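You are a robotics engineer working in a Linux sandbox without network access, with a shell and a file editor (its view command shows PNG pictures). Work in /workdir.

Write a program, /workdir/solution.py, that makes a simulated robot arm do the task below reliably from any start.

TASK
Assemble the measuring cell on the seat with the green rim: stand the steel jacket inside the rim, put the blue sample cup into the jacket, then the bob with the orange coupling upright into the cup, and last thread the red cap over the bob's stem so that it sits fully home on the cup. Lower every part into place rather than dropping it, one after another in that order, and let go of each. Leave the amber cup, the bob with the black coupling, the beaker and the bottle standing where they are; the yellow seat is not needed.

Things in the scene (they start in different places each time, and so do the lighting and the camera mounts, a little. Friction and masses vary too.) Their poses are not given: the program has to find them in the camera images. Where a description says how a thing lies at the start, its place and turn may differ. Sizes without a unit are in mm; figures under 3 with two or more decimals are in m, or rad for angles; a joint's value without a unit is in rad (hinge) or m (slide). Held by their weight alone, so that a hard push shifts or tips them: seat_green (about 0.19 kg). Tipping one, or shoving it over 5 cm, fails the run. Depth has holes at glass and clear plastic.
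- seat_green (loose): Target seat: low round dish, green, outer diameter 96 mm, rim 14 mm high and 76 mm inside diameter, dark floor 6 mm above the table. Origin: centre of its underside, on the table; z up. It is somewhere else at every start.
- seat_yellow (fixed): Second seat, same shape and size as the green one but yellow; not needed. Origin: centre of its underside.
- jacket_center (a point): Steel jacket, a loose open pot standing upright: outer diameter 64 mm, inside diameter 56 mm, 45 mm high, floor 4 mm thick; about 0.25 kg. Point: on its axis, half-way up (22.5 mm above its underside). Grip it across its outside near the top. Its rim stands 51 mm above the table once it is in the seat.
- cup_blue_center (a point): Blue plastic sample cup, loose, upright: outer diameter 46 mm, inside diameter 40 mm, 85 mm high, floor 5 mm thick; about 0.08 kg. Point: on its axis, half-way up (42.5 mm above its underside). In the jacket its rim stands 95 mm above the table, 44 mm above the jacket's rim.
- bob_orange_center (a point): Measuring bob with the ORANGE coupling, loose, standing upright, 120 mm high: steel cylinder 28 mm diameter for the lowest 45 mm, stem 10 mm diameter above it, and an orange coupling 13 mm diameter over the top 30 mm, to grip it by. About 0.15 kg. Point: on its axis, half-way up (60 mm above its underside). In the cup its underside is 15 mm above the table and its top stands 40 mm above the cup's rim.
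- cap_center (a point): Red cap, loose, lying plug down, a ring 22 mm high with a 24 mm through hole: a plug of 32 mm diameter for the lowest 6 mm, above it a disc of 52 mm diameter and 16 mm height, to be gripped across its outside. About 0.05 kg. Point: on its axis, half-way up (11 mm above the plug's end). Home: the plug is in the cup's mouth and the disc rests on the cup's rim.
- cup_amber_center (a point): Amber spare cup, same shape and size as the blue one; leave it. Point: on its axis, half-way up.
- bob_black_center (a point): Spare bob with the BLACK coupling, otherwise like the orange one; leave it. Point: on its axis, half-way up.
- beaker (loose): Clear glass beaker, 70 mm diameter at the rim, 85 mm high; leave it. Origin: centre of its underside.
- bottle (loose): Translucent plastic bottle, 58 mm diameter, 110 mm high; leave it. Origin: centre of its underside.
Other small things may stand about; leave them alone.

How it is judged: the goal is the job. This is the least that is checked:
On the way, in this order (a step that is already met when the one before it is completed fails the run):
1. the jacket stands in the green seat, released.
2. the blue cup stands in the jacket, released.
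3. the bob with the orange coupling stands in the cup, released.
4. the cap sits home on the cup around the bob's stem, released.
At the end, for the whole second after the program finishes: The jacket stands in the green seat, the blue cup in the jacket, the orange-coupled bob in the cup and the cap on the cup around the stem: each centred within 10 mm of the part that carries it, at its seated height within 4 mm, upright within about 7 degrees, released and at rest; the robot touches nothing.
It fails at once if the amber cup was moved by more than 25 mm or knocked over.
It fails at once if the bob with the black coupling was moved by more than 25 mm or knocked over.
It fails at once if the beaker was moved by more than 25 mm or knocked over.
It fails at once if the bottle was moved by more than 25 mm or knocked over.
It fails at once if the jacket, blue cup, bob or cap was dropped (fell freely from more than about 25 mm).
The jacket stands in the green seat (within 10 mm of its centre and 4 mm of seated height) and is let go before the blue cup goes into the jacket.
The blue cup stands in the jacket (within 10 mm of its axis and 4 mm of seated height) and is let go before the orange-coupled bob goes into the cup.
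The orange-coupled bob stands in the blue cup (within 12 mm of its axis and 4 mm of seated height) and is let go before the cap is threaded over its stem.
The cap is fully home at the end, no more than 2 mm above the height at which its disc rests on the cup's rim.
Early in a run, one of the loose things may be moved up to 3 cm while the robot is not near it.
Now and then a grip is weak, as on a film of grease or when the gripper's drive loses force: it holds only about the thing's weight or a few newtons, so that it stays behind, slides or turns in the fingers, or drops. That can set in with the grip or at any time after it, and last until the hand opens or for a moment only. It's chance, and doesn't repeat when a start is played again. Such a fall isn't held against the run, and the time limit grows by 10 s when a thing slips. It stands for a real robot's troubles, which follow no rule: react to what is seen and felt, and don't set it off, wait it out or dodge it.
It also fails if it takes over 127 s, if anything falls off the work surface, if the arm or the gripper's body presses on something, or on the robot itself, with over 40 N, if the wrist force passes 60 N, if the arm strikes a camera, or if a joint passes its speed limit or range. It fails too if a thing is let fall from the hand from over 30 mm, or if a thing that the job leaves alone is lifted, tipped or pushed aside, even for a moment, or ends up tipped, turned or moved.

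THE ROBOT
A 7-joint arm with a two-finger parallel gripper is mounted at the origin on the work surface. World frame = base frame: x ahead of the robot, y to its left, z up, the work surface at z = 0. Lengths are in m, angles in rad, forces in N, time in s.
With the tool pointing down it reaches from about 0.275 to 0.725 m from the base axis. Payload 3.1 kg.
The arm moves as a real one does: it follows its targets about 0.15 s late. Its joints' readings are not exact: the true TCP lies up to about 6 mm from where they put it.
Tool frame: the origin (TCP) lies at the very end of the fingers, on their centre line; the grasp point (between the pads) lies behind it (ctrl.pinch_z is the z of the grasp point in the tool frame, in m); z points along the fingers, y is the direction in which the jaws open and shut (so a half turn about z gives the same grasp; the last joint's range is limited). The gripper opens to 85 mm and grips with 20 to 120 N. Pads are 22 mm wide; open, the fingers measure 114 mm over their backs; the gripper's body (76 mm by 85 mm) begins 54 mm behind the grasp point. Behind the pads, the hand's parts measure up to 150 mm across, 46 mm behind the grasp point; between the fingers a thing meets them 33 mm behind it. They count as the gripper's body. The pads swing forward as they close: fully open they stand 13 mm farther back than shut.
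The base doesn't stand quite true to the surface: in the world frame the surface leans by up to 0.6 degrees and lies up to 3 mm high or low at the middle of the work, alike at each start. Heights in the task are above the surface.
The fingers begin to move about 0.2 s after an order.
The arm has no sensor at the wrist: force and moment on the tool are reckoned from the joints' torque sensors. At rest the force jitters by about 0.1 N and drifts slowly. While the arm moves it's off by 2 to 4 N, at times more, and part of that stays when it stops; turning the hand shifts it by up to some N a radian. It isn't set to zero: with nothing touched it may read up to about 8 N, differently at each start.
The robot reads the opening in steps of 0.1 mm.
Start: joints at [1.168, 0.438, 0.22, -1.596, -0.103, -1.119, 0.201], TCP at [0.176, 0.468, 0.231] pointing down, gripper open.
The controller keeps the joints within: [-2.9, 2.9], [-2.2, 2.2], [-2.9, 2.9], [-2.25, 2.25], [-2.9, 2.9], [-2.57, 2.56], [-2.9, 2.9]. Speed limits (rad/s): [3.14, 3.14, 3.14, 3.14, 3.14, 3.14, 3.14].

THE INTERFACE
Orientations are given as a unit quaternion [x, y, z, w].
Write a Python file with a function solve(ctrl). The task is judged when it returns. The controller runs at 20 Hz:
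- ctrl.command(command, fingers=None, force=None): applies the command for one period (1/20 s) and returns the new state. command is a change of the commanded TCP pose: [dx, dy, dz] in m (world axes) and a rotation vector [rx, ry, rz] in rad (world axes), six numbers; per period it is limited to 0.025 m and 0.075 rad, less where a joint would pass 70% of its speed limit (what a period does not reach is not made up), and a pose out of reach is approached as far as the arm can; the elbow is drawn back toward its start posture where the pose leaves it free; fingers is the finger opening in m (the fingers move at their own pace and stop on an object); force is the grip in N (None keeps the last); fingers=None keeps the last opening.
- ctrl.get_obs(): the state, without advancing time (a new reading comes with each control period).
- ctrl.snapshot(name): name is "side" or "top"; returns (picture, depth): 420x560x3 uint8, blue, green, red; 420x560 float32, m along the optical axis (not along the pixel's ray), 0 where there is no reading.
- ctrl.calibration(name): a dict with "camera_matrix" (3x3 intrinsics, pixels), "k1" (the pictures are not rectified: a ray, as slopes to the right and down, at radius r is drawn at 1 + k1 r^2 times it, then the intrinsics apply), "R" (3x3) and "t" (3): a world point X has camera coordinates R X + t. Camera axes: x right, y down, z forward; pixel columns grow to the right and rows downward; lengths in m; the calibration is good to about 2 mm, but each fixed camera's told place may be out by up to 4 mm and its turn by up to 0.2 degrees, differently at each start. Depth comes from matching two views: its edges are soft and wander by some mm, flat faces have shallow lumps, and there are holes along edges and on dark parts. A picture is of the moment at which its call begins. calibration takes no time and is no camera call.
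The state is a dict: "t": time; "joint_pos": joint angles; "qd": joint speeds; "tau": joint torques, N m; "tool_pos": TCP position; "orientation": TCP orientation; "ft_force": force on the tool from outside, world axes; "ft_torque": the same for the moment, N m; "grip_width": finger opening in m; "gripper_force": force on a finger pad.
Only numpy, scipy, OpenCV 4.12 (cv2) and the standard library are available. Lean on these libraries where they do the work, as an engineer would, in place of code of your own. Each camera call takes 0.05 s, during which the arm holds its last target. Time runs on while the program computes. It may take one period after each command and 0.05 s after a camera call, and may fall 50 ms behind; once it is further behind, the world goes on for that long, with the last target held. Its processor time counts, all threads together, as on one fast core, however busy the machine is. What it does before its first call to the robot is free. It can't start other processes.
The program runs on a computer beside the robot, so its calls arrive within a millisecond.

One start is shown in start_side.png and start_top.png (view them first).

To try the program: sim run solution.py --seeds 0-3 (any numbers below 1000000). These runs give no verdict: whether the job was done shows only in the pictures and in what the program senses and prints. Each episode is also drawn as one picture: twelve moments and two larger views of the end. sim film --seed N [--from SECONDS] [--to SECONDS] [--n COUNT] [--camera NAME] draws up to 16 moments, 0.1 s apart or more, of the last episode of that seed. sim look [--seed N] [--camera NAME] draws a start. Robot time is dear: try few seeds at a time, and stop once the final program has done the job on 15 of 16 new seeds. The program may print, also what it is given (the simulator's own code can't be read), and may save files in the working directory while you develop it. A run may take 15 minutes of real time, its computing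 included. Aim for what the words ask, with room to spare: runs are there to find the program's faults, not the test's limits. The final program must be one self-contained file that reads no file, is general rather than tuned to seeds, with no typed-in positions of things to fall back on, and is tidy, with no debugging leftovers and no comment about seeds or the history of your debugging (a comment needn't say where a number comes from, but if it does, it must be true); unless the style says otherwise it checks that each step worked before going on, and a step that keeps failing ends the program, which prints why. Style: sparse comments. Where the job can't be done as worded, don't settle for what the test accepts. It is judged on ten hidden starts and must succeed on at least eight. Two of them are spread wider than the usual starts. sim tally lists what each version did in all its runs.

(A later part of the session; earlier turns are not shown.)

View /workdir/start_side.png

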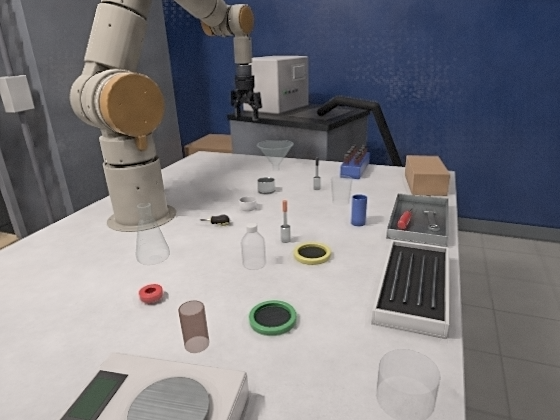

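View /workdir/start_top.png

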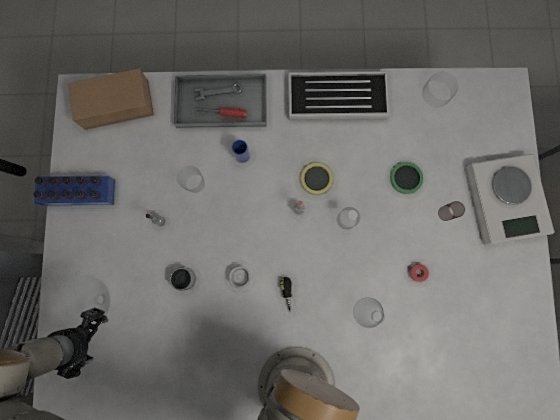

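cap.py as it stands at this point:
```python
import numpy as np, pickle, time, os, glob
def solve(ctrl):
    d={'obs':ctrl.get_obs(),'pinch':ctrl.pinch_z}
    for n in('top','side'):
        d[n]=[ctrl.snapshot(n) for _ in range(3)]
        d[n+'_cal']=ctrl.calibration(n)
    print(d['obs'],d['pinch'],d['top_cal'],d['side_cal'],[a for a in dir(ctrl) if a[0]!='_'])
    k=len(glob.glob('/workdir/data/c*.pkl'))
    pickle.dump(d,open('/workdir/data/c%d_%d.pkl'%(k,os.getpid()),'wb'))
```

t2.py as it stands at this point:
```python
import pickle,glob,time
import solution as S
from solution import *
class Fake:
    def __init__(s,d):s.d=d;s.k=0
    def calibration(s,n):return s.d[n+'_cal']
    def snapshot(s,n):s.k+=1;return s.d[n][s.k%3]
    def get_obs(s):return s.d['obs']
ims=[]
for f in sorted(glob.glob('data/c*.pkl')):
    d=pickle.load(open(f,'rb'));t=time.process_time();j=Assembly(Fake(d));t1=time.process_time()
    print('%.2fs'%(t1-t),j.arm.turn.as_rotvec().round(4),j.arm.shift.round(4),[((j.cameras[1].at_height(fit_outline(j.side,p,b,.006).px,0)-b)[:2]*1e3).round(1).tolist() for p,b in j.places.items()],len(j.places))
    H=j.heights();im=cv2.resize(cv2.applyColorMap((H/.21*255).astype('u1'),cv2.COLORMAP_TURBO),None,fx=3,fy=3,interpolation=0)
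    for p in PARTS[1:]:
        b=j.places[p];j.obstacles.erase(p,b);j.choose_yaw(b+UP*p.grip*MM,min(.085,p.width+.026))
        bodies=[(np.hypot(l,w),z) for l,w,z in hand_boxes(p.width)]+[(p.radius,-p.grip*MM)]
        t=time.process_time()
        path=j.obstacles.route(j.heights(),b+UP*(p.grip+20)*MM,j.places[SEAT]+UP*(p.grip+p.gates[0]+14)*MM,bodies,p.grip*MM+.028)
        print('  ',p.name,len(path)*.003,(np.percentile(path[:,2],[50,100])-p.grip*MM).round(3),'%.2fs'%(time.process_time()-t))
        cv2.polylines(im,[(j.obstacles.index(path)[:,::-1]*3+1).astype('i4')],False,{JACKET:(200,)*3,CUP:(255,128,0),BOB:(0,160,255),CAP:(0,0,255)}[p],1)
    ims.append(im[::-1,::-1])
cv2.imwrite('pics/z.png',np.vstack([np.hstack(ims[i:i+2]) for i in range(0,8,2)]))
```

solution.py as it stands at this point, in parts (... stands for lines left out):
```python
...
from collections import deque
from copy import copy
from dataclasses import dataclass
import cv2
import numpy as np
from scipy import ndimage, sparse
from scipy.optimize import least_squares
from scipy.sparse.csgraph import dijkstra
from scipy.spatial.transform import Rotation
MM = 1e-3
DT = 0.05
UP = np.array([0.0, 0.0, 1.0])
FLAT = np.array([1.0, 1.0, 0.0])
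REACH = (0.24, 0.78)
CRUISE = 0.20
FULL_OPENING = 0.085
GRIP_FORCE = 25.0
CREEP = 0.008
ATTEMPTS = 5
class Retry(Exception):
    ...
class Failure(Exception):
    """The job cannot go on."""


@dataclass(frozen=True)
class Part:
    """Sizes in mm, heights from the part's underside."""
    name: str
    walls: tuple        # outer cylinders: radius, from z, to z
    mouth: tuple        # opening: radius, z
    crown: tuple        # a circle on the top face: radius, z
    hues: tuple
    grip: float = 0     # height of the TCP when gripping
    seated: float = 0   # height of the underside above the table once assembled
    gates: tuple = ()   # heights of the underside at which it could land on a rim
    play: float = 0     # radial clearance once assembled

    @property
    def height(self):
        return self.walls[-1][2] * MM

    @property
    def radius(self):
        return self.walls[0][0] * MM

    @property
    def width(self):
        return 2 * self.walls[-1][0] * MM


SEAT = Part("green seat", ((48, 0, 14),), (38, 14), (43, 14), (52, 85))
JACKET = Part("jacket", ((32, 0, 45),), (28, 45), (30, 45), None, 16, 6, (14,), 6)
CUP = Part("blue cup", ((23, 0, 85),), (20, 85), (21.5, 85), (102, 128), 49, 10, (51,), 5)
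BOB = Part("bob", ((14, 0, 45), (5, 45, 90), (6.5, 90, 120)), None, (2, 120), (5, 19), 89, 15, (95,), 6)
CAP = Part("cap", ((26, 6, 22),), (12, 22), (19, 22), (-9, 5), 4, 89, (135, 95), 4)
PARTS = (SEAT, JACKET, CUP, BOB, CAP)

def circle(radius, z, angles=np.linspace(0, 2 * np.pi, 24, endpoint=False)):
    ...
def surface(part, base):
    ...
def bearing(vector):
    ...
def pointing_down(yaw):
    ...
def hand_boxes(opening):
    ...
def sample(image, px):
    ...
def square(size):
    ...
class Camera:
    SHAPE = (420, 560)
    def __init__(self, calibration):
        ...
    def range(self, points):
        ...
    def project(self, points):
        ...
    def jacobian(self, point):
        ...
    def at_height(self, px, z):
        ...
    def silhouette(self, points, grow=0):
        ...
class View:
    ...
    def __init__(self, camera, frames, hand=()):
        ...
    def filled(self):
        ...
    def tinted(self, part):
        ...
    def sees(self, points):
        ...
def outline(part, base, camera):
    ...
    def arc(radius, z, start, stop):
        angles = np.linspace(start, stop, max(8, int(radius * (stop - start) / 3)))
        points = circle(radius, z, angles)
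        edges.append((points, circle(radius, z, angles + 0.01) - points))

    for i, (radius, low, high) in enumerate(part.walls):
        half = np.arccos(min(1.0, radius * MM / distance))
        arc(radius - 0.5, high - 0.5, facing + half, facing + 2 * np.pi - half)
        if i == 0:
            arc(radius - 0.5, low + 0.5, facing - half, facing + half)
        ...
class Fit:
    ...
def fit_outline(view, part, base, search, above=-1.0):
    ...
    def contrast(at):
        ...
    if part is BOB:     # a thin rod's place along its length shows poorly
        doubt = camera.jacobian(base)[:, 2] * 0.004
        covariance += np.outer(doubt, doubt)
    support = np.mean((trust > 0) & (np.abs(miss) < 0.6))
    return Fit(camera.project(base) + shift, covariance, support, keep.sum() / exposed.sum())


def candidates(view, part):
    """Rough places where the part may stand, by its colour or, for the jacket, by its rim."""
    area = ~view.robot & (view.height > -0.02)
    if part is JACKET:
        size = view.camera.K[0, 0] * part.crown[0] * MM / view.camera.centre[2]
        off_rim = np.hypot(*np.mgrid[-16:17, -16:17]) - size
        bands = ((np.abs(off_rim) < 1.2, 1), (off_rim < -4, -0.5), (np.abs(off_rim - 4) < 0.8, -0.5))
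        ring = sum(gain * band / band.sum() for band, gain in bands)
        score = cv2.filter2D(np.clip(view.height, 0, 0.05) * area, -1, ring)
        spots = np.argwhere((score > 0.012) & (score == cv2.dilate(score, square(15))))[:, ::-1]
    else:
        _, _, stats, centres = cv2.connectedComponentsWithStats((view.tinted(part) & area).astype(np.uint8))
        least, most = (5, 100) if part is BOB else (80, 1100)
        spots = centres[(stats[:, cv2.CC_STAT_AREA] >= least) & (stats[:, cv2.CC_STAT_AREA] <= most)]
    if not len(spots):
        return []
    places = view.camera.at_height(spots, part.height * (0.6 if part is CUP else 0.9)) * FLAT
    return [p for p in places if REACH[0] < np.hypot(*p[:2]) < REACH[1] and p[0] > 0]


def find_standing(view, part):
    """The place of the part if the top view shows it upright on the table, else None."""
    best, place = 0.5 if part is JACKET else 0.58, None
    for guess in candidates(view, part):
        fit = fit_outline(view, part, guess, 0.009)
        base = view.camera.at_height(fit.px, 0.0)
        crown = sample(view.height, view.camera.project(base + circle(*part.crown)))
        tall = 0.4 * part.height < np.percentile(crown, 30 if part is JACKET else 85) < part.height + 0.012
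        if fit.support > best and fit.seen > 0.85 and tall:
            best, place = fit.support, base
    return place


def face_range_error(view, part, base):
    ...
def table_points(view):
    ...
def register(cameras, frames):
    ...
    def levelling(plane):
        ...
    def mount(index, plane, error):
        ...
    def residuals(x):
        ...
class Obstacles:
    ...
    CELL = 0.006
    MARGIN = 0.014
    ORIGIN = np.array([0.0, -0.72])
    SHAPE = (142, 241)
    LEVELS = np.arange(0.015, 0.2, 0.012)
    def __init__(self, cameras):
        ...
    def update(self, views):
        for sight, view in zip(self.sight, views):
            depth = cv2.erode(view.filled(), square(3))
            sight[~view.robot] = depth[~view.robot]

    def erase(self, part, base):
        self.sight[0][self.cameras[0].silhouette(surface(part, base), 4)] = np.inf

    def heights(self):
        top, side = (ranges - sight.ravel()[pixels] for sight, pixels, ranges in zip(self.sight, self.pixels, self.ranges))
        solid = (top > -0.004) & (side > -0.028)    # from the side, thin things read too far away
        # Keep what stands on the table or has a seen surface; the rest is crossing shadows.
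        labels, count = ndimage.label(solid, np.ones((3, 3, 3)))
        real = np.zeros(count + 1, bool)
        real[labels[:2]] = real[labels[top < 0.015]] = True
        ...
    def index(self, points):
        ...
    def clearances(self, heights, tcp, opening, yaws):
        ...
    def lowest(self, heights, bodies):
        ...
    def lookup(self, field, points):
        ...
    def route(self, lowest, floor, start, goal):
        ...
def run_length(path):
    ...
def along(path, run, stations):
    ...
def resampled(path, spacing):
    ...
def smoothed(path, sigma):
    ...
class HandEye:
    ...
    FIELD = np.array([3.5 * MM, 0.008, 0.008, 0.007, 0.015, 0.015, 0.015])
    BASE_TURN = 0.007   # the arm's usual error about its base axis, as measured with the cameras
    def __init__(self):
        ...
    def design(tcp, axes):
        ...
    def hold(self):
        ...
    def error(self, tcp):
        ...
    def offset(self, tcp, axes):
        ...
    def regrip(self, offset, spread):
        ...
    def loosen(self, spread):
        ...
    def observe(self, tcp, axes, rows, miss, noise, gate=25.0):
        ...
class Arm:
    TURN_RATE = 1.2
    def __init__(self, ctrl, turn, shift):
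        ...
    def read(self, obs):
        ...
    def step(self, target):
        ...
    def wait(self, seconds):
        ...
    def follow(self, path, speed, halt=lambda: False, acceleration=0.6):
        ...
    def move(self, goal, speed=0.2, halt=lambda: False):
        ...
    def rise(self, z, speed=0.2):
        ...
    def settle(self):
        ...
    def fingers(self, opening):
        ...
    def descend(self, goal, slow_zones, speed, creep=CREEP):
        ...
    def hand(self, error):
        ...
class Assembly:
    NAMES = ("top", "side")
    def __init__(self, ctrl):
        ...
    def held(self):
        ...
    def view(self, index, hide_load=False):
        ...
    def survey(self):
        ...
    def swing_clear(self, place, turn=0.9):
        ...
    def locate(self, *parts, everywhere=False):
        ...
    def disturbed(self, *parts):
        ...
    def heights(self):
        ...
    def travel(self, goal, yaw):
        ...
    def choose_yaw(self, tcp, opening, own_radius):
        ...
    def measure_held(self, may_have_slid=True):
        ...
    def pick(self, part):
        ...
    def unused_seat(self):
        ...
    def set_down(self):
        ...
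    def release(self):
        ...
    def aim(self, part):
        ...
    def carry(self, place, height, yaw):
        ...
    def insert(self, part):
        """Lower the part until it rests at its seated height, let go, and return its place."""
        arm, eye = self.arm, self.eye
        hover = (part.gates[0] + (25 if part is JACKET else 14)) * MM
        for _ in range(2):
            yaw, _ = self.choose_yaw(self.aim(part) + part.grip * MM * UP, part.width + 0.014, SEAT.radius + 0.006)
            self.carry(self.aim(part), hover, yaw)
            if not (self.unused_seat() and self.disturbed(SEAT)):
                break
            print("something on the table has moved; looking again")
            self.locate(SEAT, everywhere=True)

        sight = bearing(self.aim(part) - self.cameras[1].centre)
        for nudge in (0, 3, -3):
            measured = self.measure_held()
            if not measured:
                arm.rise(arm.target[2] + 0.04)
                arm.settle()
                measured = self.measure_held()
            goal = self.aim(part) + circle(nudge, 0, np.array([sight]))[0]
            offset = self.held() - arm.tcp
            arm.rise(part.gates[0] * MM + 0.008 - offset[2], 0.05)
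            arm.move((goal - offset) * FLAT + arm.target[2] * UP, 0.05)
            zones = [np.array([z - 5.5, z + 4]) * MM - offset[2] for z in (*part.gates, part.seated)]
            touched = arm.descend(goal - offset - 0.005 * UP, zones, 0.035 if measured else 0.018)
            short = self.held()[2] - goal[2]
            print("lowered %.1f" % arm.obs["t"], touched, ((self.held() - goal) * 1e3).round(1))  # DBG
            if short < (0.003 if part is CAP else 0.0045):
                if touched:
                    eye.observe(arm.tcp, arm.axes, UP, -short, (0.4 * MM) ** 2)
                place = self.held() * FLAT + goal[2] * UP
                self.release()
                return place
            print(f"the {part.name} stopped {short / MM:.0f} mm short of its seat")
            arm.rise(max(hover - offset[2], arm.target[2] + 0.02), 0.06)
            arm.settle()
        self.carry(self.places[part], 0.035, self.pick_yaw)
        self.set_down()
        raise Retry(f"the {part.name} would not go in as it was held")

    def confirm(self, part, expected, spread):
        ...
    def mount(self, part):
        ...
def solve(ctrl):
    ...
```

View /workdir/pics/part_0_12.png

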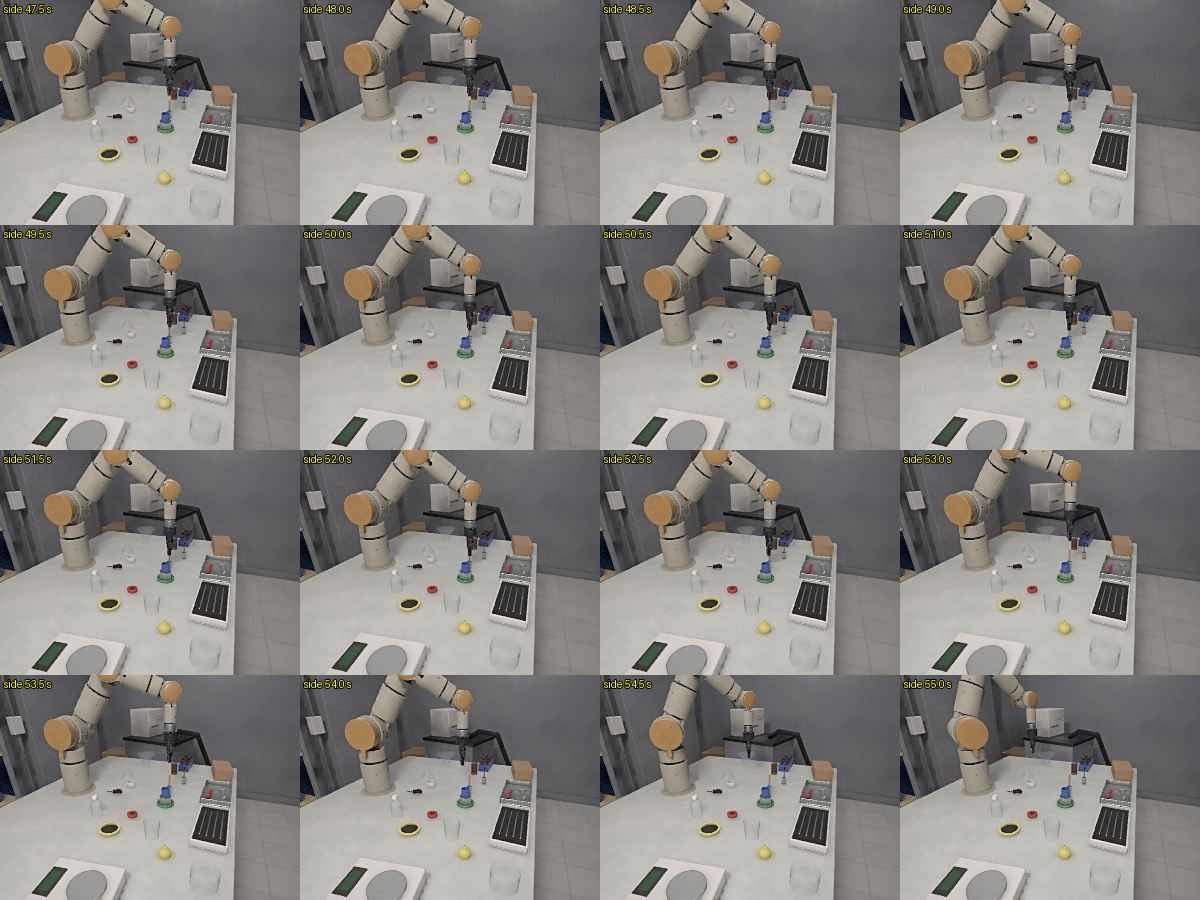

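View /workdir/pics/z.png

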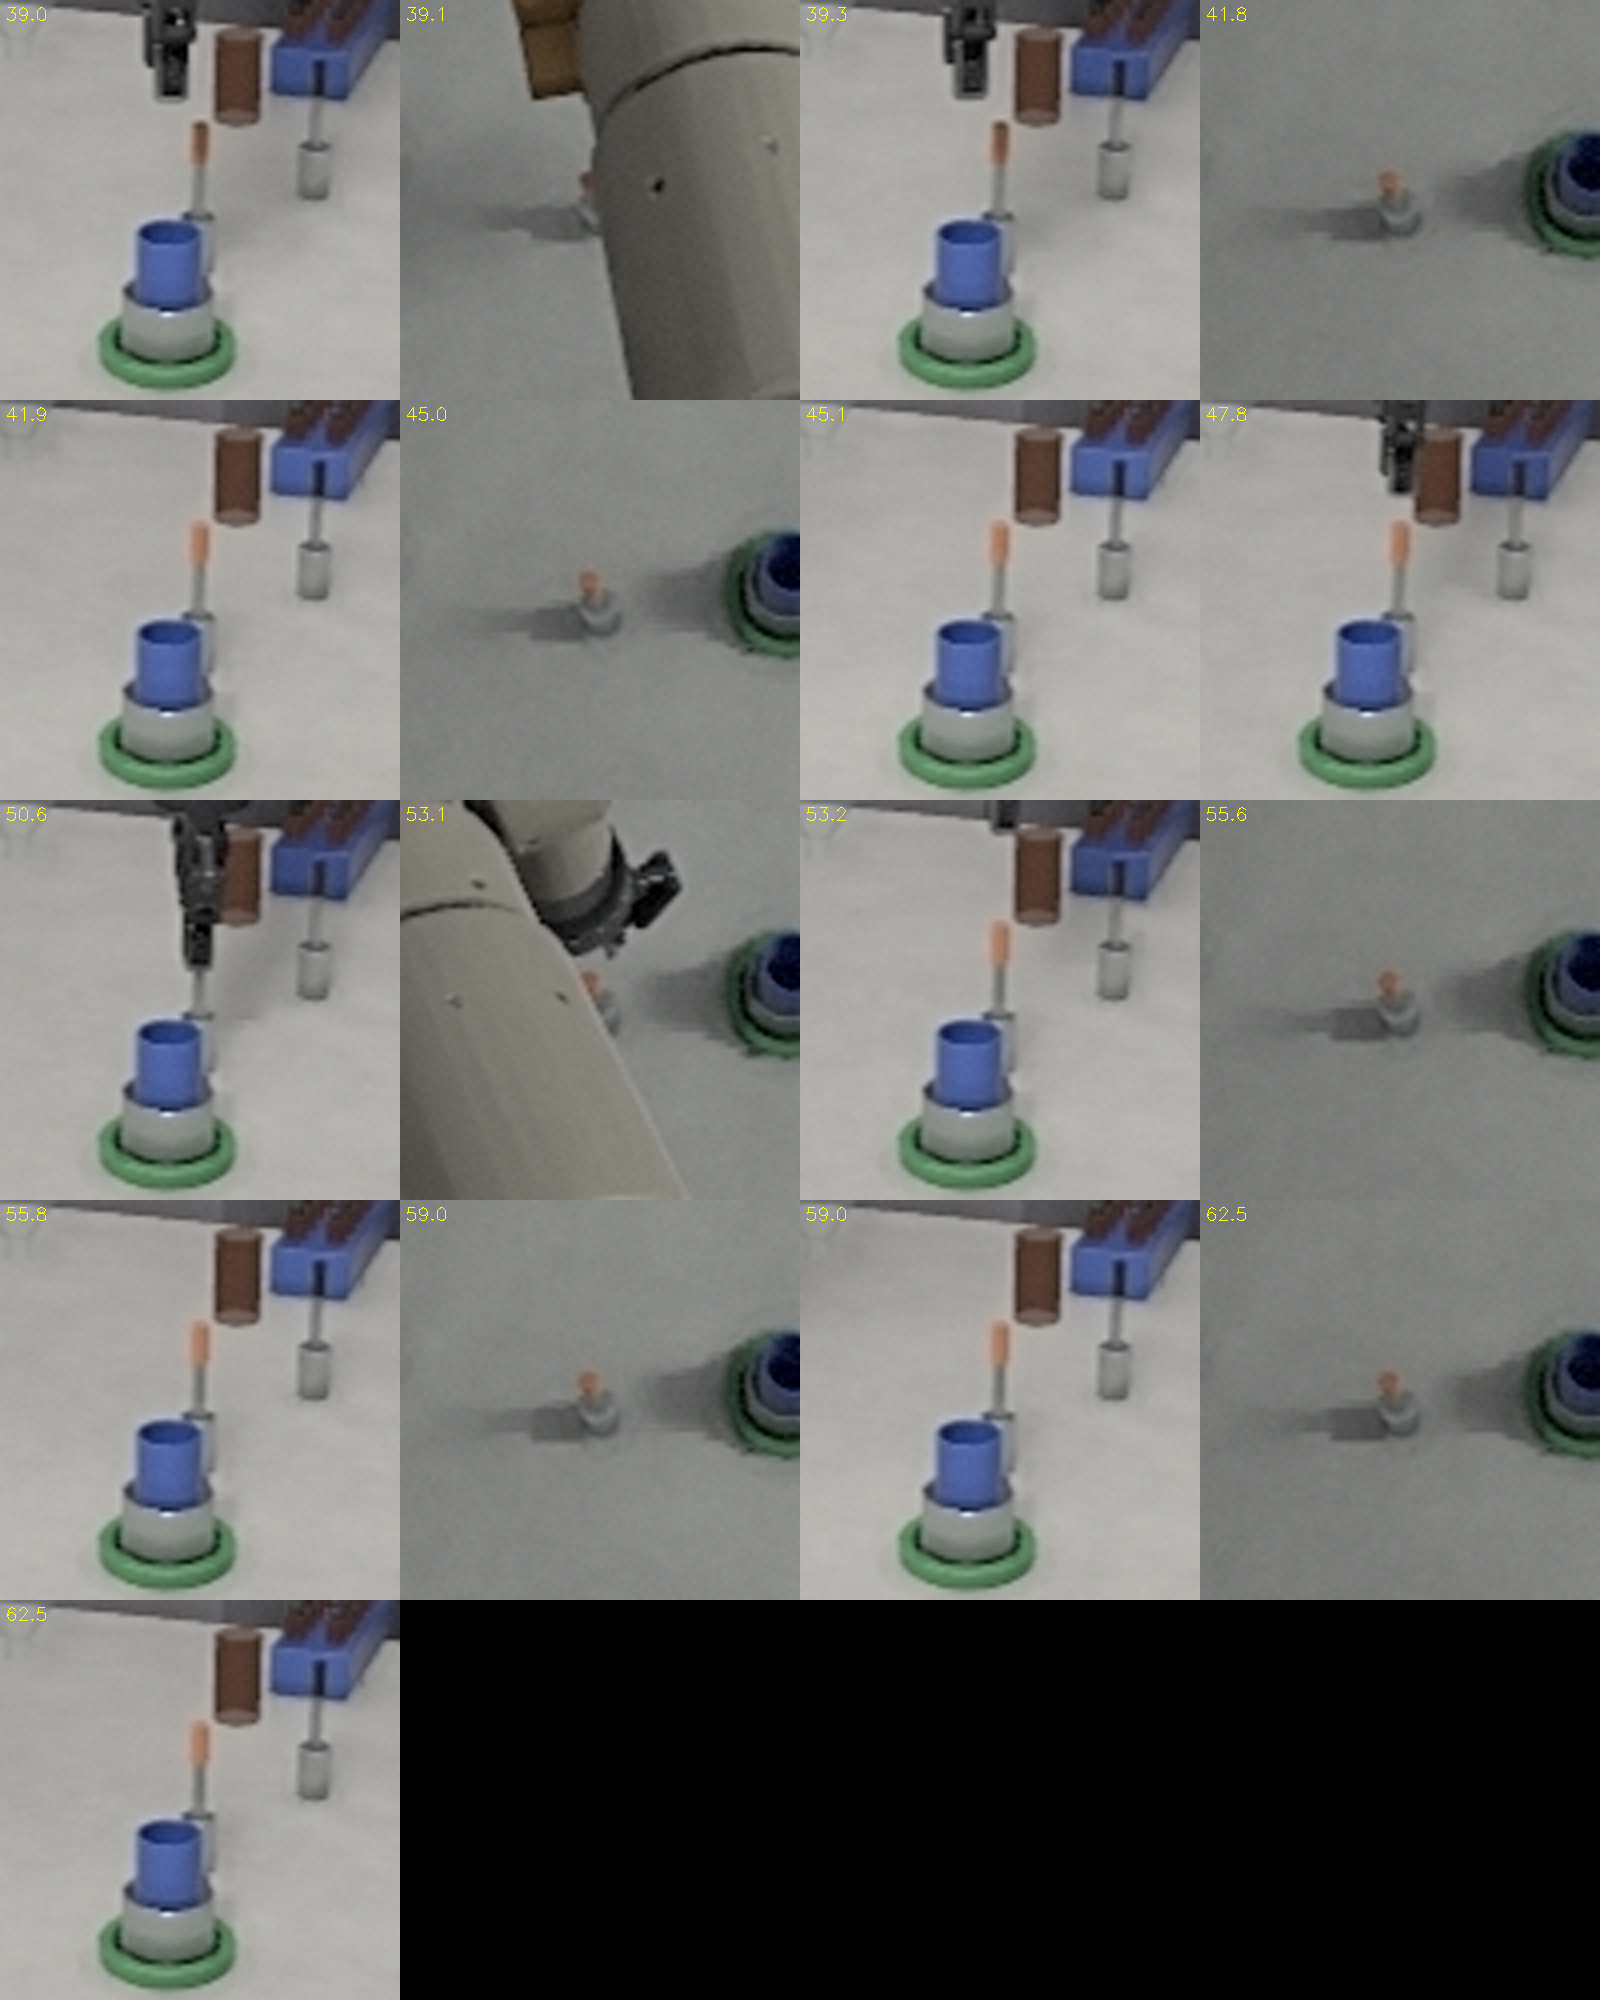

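```bash
cd /workdir; cat > cap.py <<'E'
import numpy as np, pickle
def solve(ctrl):
    d={'obs':ctrl.get_obs()}
    for n in('top','side'):
        d[n]=[ctrl.snapshot(n) for _ in range(3)]
        d[n+'_cal']=ctrl.calibration(n)
    pickle.dump(d,open('/workdir/data/c_%06d.pkl'%(abs(d['top_cal']['t'][0])*1e7%1e6),'wb'))
E
sim run cap.py --seeds 8-39 | tail -1
cat > t4.py <<'E'
exec(open('t2.py').read().split('ims=[]')[0])
import collections
R=collections.defaultdict(list);ims=[]
for f in sorted(glob.glob('data/c*.pkl')):
    d=pickle.load(open(f,'rb'));j=Assembly(Fake(d));top,side=j.view(0),j.view(1);line=f[5:13]
    im=top.image.astype('u1').copy()
    for p in PARTS:
        C=[]
        for g in candidates(top,p):
            ft=fit_outline(top,p,g,.009);b=top.camera.at_height(ft.px,0.);cr=sample(top.height,top.camera.project(b+circle(*p.crown)))
            C.append((ft.support,np.percentile(cr,30 if p is JACKET else 85),np.linalg.norm(b-g),b,g))
        C.sort(key=lambda c:-c[0])
        ok=find_standing(top,p)
        line+=' |'+('' if ok is not None else 'MISS ')+' '.join('%.2f/%d/%.0f'%(c[0],c[1]*1e3,c[2]*1e3) for c in C[:2])
        if ok is None:continue
        b=ok;R[p.name+' pos'].append(b[:2]*1e3)
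        cv2.circle(im,tuple(top.camera.project(b).round().astype(int).tolist()),20,(0,255,255))
        import solution
        full=fit_outline(side,p,b,.005);hi=fit_outline(side,p,b,.005,p.height*.6)
        sees=side.sees;side.sees=lambda q:sees(q)&(q[:,2]<p.height*.55);lo=fit_outline(side,p,b,.005);del side.sees
        for n,x in(('full',full),('hi',hi),('lo',lo)):
            if x.support>.6:R[p.name+' '+n].append(x.px-side.camera.project(b))
        e=face_range_error(side,p,b)
        if e:R[p.name+' range'].append([e*1e3])
        if p is BOB:R['bob guess'].append((C[0][4]-b)[:2]*1e3)
    print(line);ims.append(cv2.resize(im[90:340,60:500],None,fx=.85,fy=.85))
for k,v in sorted(R.items()):
    v=np.array(v);print(k,len(v),np.median(v,0).round(2),v.std(0).round(2),(v.min(0).round(),v.max(0).round()) if 'pos' in k else '')
cv2.imwrite('pics/z.png',np.vstack([np.hstack(ims[i:i+5]) for i in range(0,40,5)]))
E
python3 t4.py
```

View /workdir/pics/z.png

```text
32 run
c0_906.p |0.89/13/2 |0.68/29/2 0.30/0/10 |0.83/62/2 |0.71/116/1 0.36/12/4 |0.94/23/2
c1_908.p |0.87/15/1 |0.69/27/2 0.37/46/11 |0.77/50/1 |0.77/117/1 |0.90/23/1
c2_904.p |0.97/13/1 |0.64/31/1 0.35/0/11 |0.83/57/0 |0.79/119/1 0.32/0/8 |1.00/21/2
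c3_902.p |0.85/14/4 |0.64/32/1 0.31/7/9 |0.82/68/1 |0.77/116/1 0.32/0/2 |0.94/23/2
c4_1997. |0.92/14/1 |0.66/30/1 0.26/13/8 |0.88/67/0 |0.73/117/0 |0.92/22/2
c5_1996. |0.85/13/1 |0.78/32/2 0.37/0/10 |0.81/62/2 |0.71/118/1 0.33/0/7 |0.94/22/2
c6_2061. |0.87/14/2 |0.73/27/1 0.30/10/7 |0.89/69/2 |0.78/115/1 0.27/0/10 |1.00/23/1
c7_2064. |0.92/15/3 |0.59/31/2 0.37/18/2 |0.86/71/0 |0.87/115/3 0.29/0/10 |0.99/23/2
c_002946 |0.87/13/3 |0.73/33/1 0.32/40/7 |0.70/65/2 |0.72/118/1 |0.88/22/1
c_029822 |0.83/14/1 |0.68/32/1 0.32/20/7 |0.87/70/0 |0.74/116/1 |0.94/23/1
c_070135 |0.87/14/4 |0.63/31/1 0.32/0/9 |0.80/59/1 |0.75/119/3 0.29/0/13 |0.93/22/2
c_116043 |0.92/14/2 |0.69/27/2 0.38/39/8 |0.85/66/11 |0.79/116/2 0.36/21/8 |0.93/22/2
c_130429 |0.81/14/6 |0.63/29/1 0.34/7/9 |0.93/63/1 |0.83/113/0 |0.89/22/2
c_176213 |0.88/14/2 |0.63/30/1 0.43/4/4 |0.84/68/8 |0.76/116/1 0.53/15/8 |0.82/21/1
c_205863 |0.86/13/2 |0.70/32/2 0.21/0/11 |0.93/66/1 |0.78/117/2 |0.96/23/1
c_249224 |0.81/14/2 |0.69/24/3 0.34/0/7 |0.83/63/2 |0.73/117/1 0.41/22/6 |0.90/22/2
c_257341 |0.87/14/2 |0.63/29/3 0.29/48/6 |0.78/60/3 |0.72/112/1 0.63/11/6 |0.91/22/1
c_271011 |0.90/13/4 |0.65/31/1 0.34/33/5 |0.75/66/1 |0.73/116/0 |0.80/22/5
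c_299732 |0.87/14/2 |0.68/33/0 0.36/0/10 |0.84/71/4 |0.62/116/1 |0.78/22/4
c_357794 |0.65/12/1 |0.57/29/2 0.34/0/9 |0.71/70/3 |0.72/117/1 |0.94/22/2
c_368244 |0.94/13/1 |0.63/30/3 0.34/8/9 |0.78/60/3 |0.70/118/0 0.43/3/4 |0.92/22/0
c_376251 |0.84/14/1 |0.68/31/1 0.29/21/7 |0.80/66/1 |0.72/115/2 0.23/21/11 |0.86/22/2
c_381664 |0.83/15/5 |0.67/29/2 0.38/3/3 |0.83/64/0 |0.62/116/4 0.44/12/9 |0.95/22/2
c_389155 |0.84/13/5 |0.59/24/2 0.36/0/11 |0.79/67/1 |0.72/120/1 |0.98/23/1
c_396242 |0.92/14/1 |0.64/27/2 0.54/3/3 |0.85/63/1 |0.72/117/1 0.32/0/8 |0.96/22/1
c_400431 |0.83/14/2 |0.68/32/1 0.43/22/4 |0.81/66/1 |0.58/116/1 0.40/0/9 |0.82/22/3
c_458291 |0.86/13/3 |0.66/30/1 0.33/0/9 |0.74/63/1 |0.73/119/1 0.32/12/7 |0.78/22/2
c_458523 |0.84/14/2 |0.59/28/2 0.36/0/8 |0.81/64/1 |0.78/117/0 0.41/19/15 |0.80/22/3
c_459404 |0.88/14/4 |0.71/29/2 0.51/7/3 |0.81/63/2 |0.68/119/2 |0.94/23/2
c_463638 |0.94/13/1 |0.61/29/0 0.30/43/8 |0.95/64/0 |0.73/115/2 |0.85/21/0
c_495310 |0.89/14/1 |0.74/30/2 0.60/5/4 |0.90/71/0 |0.71/118/1 |0.96/21/2
c_498673 |0.88/14/4 |0.68/32/1 0.35/5/5 |0.80/69/1 |0.69/115/1 0.35/0/6 |0.84/22/3
c_502316 |0.97/14/2 |0.62/27/1 0.29/9/8 |0.85/65/1 |0.75/115/2 |0.83/21/3
c_509420 |0.92/14/2 |0.69/24/0 0.36/0/10 |0.82/61/1 |0.77/117/1 |0.79/21/3
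c_536637 |0.83/14/1 |0.66/34/2 0.37/0/11 |0.75/69/1 |0.74/115/2 0.43/0/6 |0.90/22/1
c_541144 |0.90/14/1 |0.70/31/2 0.36/45/8 |0.84/58/2 |0.70/101/1 |0.90/23/2
c_562470 |0.86/13/2 |0.69/32/1 0.35/39/5 |0.74/62/1 |0.76/116/5 |0.99/22/1
c_610223 |0.84/14/2 |0.66/28/2 0.35/1/8 |0.69/66/1 |0.83/117/1 |0.70/22/5
c_627485 |0.69/12/1 |0.63/27/3 0.34/46/9 |0.90/69/2 |0.78/117/2 |0.94/22/2
c_758983 |0.92/14/2 |0.62/27/3 0.34/20/9 |0.82/73/0 |0.76/117/1 |0.97/23/1
blue cup full 40 [-0.02 -0.02] [0.16 0.12] 
blue cup hi 40 [ 0.02 -0.12] [0.17 0.13] 
blue cup lo 40 [-0.08  0.39] [0.19 0.17] 
blue cup pos 40 [486.18 -73.9 ] [ 99.48 256.51] (array([ 312., -401.]), array([701., 406.]))
blue cup range 27 [1.17] [1.02] 
bob full 40 [0.01 0.09] [0.18 0.32] 
bob guess 40 [0.69 0.17] [0.94 1.32] 
bob hi 40 [0.02 0.22] [0.23 0.89] 
bob lo 40 [-0.01  0.1 ] [0.2  0.37] 
bob pos 40 [513.08 154.6 ] [ 85.28 283.07] (array([ 315., -403.]), array([677., 499.]))
cap full 40 [-0.1   0.02] [0.14 0.13] 
cap hi 40 [-0.1  -0.05] [0.13 0.2 ] 
cap lo 38 [-0.13  0.15] [0.41 0.39] 
cap pos 40 [508.64  67.01] [ 90.74 282.01] (array([ 336., -429.]), array([700., 517.]))
green seat full 40 [-0.01 -0.02] [0.49 0.33] 
green seat hi 40 [ 0.04 -0.03] [0.56 0.9 ] 
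green seat lo 40 [-0.02  0.03] [0.5  0.34] 
green seat pos 40 [ 553.68 -160.51] [104.44 240.46] (array([ 288., -457.]), array([677., 413.]))
jacket full 40 [0.14 0.07] [0.16 0.17] 
jacket hi 40 [0.12 0.04] [0.15 0.21] 
jacket lo 40 [ 0.1  -0.22] [0.2  0.28] 
jacket pos 40 [522.47 -13.  ] [ 98.86 251.57] (array([ 318., -453.]), array([696., 392.]))
jacket range 39 [0.95] [1.66]
```

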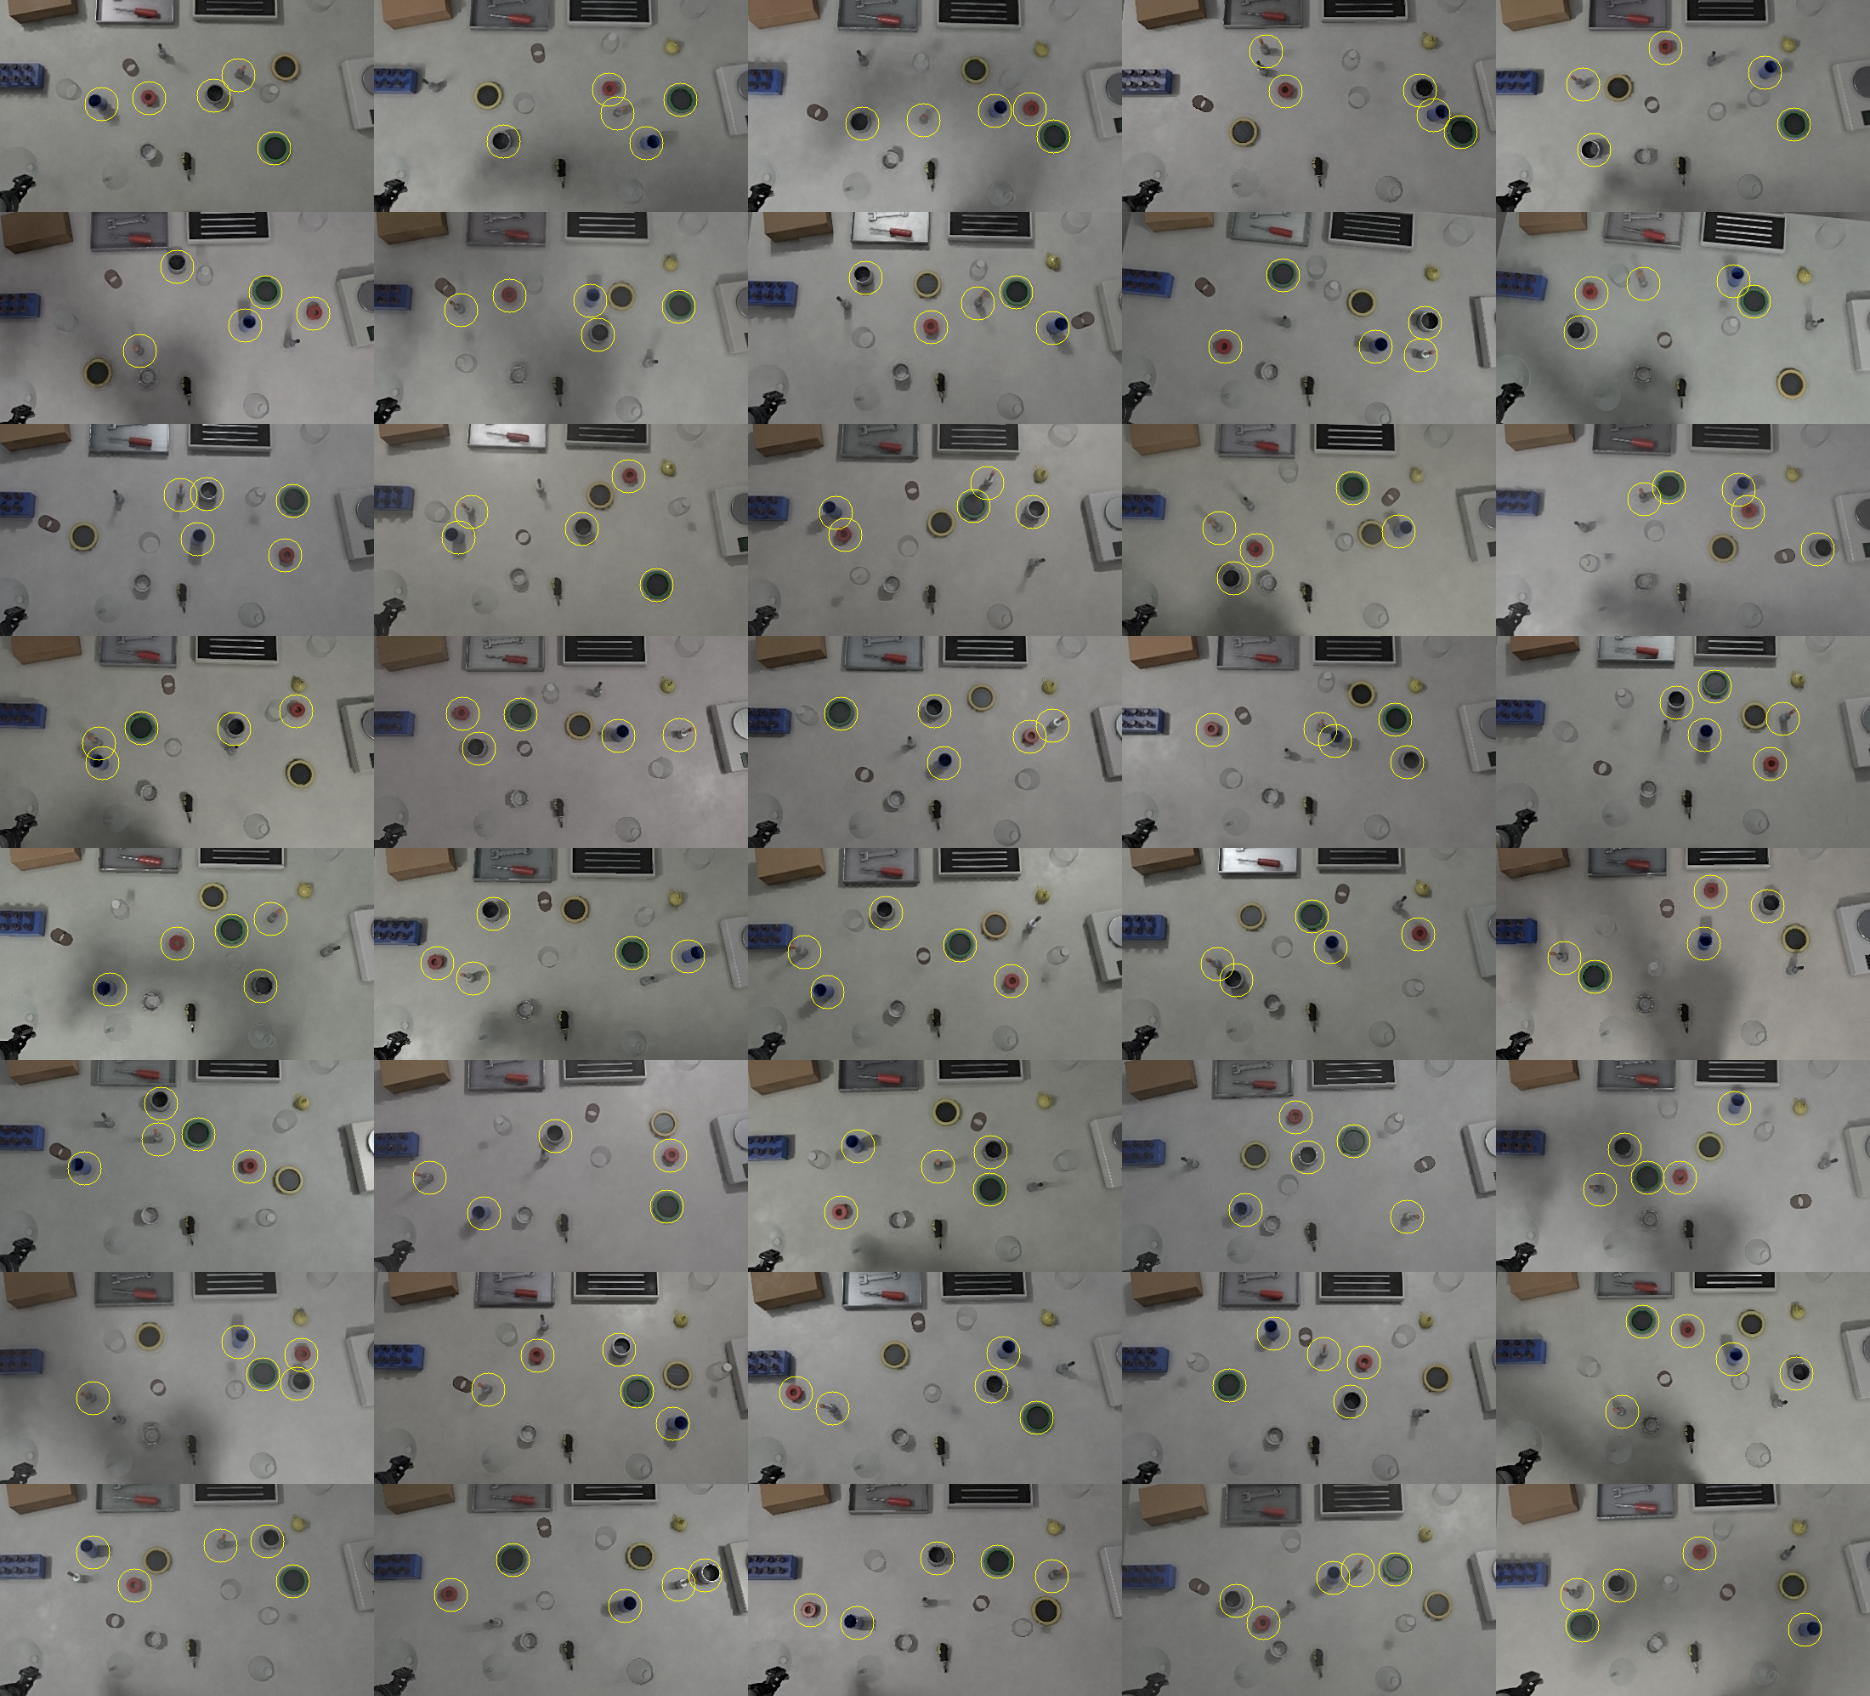

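```bash
cd /workdir; python3 - <<'E'
s=open('solution.py').read()
def rep(a,b):
    global s
    assert s.count(a)==1,a
    s=s.replace(a,b)
def block(a,b,new):
    global s
    i=s.index(a);j=s.index(b,i)
    s=s[:i]+new+s[j:]
block("    walls: tuple ","    @property\n    def height",'''    walls: tuple            # outer cylinders: radius, from z, to z
    crown: tuple            # a circle on the top face: radius, z
    mouth: tuple = None     # edge of the opening: radius, z
    fillet: float = 0.5
    hues: tuple = None
    grip: float = 0         # height of the TCP when gripping
    seated: float = 0       # height of the underside above the table once assembled
    gates: tuple = ()       # heights of the underside at which it could land on something
    play: float = 0         # radial clearance once assembled
    cover: float = 0        # height above the table up to which it is hidden once assembled

''')
block("SEAT = Part(","PARTS = ",'''SEAT = Part("green seat", ((48, 0, 14),), (43, 14), fillet=1.5, hues=(52, 85))
JACKET = Part("jacket", ((32, 0, 45),), (30, 45), (28, 45), grip=16, seated=6, gates=(14,), play=6, cover=16)
CUP = Part("blue cup", ((23, 0, 85),), (21.5, 85), (20, 85), fillet=0, hues=(102, 128),
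           grip=49, seated=10, gates=(51,), play=5, cover=45)
BOB = Part("bob", ((14, 0, 45), (5, 45, 90), (6.5, 90, 120)), (2, 120), hues=(5, 19),
           grip=89, seated=15, gates=(95,), play=6, cover=100)
CAP = Part("cap", ((26, 6, 22),), (19, 22), (12, 22), fillet=1, hues=(-9, 5),
           grip=4, seated=89, gates=(135, 95), play=4)
''')
rep("arc(radius - 0.5, high - 0.5,","arc(radius - part.fillet, high - part.fillet,")
rep("arc(radius - 0.5, low + 0.5,","arc(radius - part.fillet, low + part.fillet,")
block("        _, _, stats, centres = cv2.conn","    if not len(spots)",'''        tinted = view.tinted(part) & area
        spots = blobs(tinted, *((5, 100) if part is BOB else (80, 1100)))
        if part is CUP:     # its upper part alone, in case it merges with something low and blue
            spots = np.vstack([spots, blobs(cv2.dilate((tinted & (view.height > 0.058)).astype(np.uint8), square(3)), 60, 500)])
''')
rep("def candidates(",'''def blobs(mask, least, most):
    _, _, stats, centres = cv2.connectedComponentsWithStats(mask.astype(np.uint8))
    return centres[(stats[:, cv2.CC_STAT_AREA] >= least) & (stats[:, cv2.CC_STAT_AREA] <= most)]


def candidates(''')
block("    best, place = 0.5 if","    return place",'''    best, least_height, search = {JACKET: (0.47, 0.4, 0.006), CUP: (0.55, 0.45, 0.014),
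                                  BOB: (0.35, 0.78, 0.005)}.get(part, (0.5, 0.5, 0.009))
    place = None
    for guess in candidates(view, part):
        fit = fit_outline(view, part, guess, search)
        base = view.camera.at_height(fit.px, 0.0)
        crown = sample(view.height, view.camera.project(base + circle(*part.crown)))
        height = np.percentile(crown, 30 if part is JACKET else 85)
        if fit.support > best and fit.seen > 0.85 and least_height * part.height < height < part.height + 0.012:
            best, place = fit.support, base
''')
open('solution.py','w').write(s)
E
sed -i 's/ft=fit_outline(top,p,g,.009)/ft=fit_outline(top,p,g,{JACKET:.006,CUP:.014,BOB:.005}.get(p,.009))/' t4.py; python3 t4.py | awk '/^c[0-9_]/{if(/MISS/)print; split($0,a,"|"); split(a[2],b,"/"); printf "%s ",b[1]; next}{print}'
```

```text
0.59 0.82 0.97 0.91 0.95 0.84 0.86 0.92 0.58 0.70 0.81 0.97 0.65 0.64 0.67 0.60 0.66 0.58 0.59 0.69 c_368244 |MISS 0.45/13/10 |0.64/31/3 0.33/36/7 |0.80/60/5 0.78/60/3 |0.70/118/0 0.43/3/5 |0.91/22/1
MISS 0.45 0.58 0.68 0.64 0.86 0.61 0.82 0.62 0.62 0.81 0.84 0.56 0.96 0.55 0.53 0.86 0.80 0.62 0.60 0.93 blue cup full 40 [0.02 0.04] [0.15 0.12] 
blue cup hi 40 [ 0.08 -0.03] [0.18 0.13] 
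blue cup lo 40 [-0.02  0.13] [0.17 0.17] 
blue cup pos 40 [485.81 -73.7 ] [ 99.38 256.24] (array([ 312., -400.]), array([701., 405.]))
blue cup range 27 [0.93] [1.2] 
bob full 40 [-0.    0.08] [0.18 0.32] 
bob guess 40 [ 0.7  -0.02] [0.93 1.3 ] 
bob hi 39 [0.01 0.25] [0.2  0.87] 
bob lo 40 [-0.02  0.07] [0.2  0.39] 
bob pos 40 [513.22 154.5 ] [ 85.26 283.09] (array([ 315., -402.]), array([677., 499.]))
cap full 40 [-0.12 -0.07] [0.18 0.14] 
cap hi 40 [-0.12 -0.19] [0.18 0.23] 
cap lo 39 [-0.15  0.36] [0.43 0.34] 
cap pos 40 [508.63  66.95] [ 90.67 282.14] (array([ 336., -429.]), array([700., 517.]))
green seat full 38 [0.04 0.25] [1.55 0.88] 
green seat hi 35 [0.02 0.09] [1.34 0.72] 
green seat lo 37 [0.14 0.49] [1.47 1.09] 
green seat pos 39 [ 551.69 -170.76] [106.32 245.53] (array([ 287., -457.]), array([683., 412.]))
jacket full 40 [0.06 0.02] [0.16 0.16] 
jacket hi 40 [ 0.08 -0.02] [0.14 0.2 ] 
jacket lo 40 [ 0.05 -0.25] [0.21 0.25] 
jacket pos 40 [522.3  -12.98] [ 98.91 251.57] (array([ 318., -453.]), array([696., 392.]))
jacket range 39 [0.88] [1.65]
```

```bash
cd /workdir; sed -i 's/(12, 22), fillet=1, hues/(12, 22), hues/; s/(43, 14), fillet=1.5, hues/(43, 14), (38, 14), hues/' solution.py; cat > t5.py <<'E'
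exec(open('t2.py').read().split('ims=[]')[0])
import solution,dataclasses
from copy import copy
J=[]
solution.PARTS=PARTS[1:]
for f in sorted(glob.glob('data/c*.pkl')):
    j=Assembly(Fake(pickle.load(open(f,'rb'))));t,s=j.view(0),j.view(1);J.append((t,s,find_standing(t,SEAT)))
def green(v):
    v=copy(v);i=v.image;g=(i[...,1]-(i[...,0]+i[...,2])/2)*3;v.image=np.dstack([g,g,g]);return v
for mode in(0,1):
  for fil in(.5,1.5):
    for mouth in((38,14),(38,12),(38,9),(38.5,10),(38,6),None):
        p=dataclasses.replace(SEAT,mouth=mouth,fillet=fil);E=[];S_=[];D=[]
        for t,s,b in J:
            if mode:t,s=green(t),green(s)
            a=fit_outline(t,p,b,.006);c=t.camera.at_height(a.px,0.);x=fit_outline(s,p,c,.005)
            E.append(x.px-s.camera.project(c));S_.append((a.support,x.support));D.append(c)
        E=np.array(E);y=np.array(D)[:,1]
        print(mode,fil,mouth,np.median(E,0).round(2),E.std(0).round(2),abs(E).max(0).round(2),np.min(S_,0).round(2))
E
python3 t5.py
```

```text
0 0.5 (38, 14) [-0.05 -0.09] [0.52 0.39] [2.81 1.89] [0.65 0.7 ]
0 0.5 (38, 12) [-0.1  -0.22] [0.55 0.41] [2.81 1.57] [0.63 0.63]
0 0.5 (38, 9) [-0.17 -0.17] [0.59 0.5 ] [2.88 1.53] [0.58 0.52]
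0 0.5 (38.5, 10) [-0.17 -0.31] [0.58 0.6 ] [2.79 1.87] [0.63 0.53]
0 0.5 (38, 6) [-0.28 -0.27] [0.66 0.48] [2.91 1.74] [0.56 0.57]
0 0.5 None [-0.04  0.01] [0.77 0.54] [3.18 2.04] [0.64 0.66]
0 1.5 (38, 14) [-0.03 -0.04] [0.53 0.73] [2.72 3.6 ] [0.62 0.46]
0 1.5 (38, 12) [-0.09 -0.22] [0.54 0.82] [2.68 2.56] [0.6  0.52]
0 1.5 (38, 9) [-0.19 -0.13] [0.57 1.  ] [2.57 2.44] [0.57 0.51]
0 1.5 (38.5, 10) [-0.17 -0.29] [0.55 0.8 ] [2.53 1.78] [0.63 0.54]
0 1.5 (38, 6) [-0.3  -0.19] [0.65 0.48] [2.75 1.73] [0.58 0.57]
0 1.5 None [-0.01  0.22] [1.23 0.69] [3.22 2.14] [0.53 0.64]
1 0.5 (38, 14) [-0.16 -0.94] [0.28 0.29] [0.71 1.52] [0.8  0.67]
1 0.5 (38, 12) [-0.14 -0.91] [0.27 0.29] [0.65 1.43] [0.85 0.64]
1 0.5 (38, 9) [-0.16 -0.87] [0.28 0.32] [0.69 1.49] [0.91 0.62]
1 0.5 (38.5, 10) [-0.18 -0.98] [0.29 0.37] [0.69 2.45] [0.81 0.46]
1 0.5 (38, 6) [-0.2  -0.88] [0.34 0.44] [0.88 1.96] [0.92 0.61]
1 0.5 None [-0.21 -0.88] [0.32 0.34] [0.76 1.51] [1.   0.86]
1 1.5 (38, 14) [-0.14 -1.09] [0.29 0.35] [0.77 1.78] [0.78 0.68]
1 1.5 (38, 12) [-0.12 -1.1 ] [0.29 0.32] [0.75 1.58] [0.84 0.62]
1 1.5 (38, 9) [-0.14 -1.04] [0.29 0.36] [0.73 1.7 ] [0.9  0.65]
1 1.5 (38.5, 10) [-0.14 -1.19] [0.3  0.35] [0.77 1.77] [0.8  0.53]
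1 1.5 (38, 6) [-0.2  -1.04] [0.36 0.52] [0.98 2.09] [0.91 0.61]
1 1.5 None [-0.21 -1.05] [0.34 0.43] [0.87 1.83] [0.98 0.9 ]
```

```bash
cd /workdir; sed -i 's/if mode:t,s=green(t),green(s)/t=green(t)/; s/for mode in(0,1)/for mode in(1,)/; s/for fil in(.5,1.5)/for fil in(.5,)/; s/x=fit_outline(s,p,c,.005)/x=fit_outline(s,SEAT,c,.005)/' t5.py; python3 t5.py
```

```text
1 0.5 (38, 14) [-0.11 -0.2 ] [0.3  0.25] [0.66 0.73] [0.8 0.7]
1 0.5 (38, 12) [-0.11 -0.18] [0.29 0.24] [0.62 0.7 ] [0.85 0.7 ]
1 0.5 (38, 9) [-0.15 -0.18] [0.32 0.25] [0.67 0.77] [0.91 0.7 ]
1 0.5 (38.5, 10) [-0.14 -0.2 ] [0.32 0.25] [0.68 0.76] [0.81 0.7 ]
1 0.5 (38, 6) [-0.19 -0.25] [0.36 0.28] [0.78 0.86] [0.92 0.7 ]
1 0.5 None [-0.18 -0.23] [0.35 0.26] [0.71 0.81] [1.  0.7]
```

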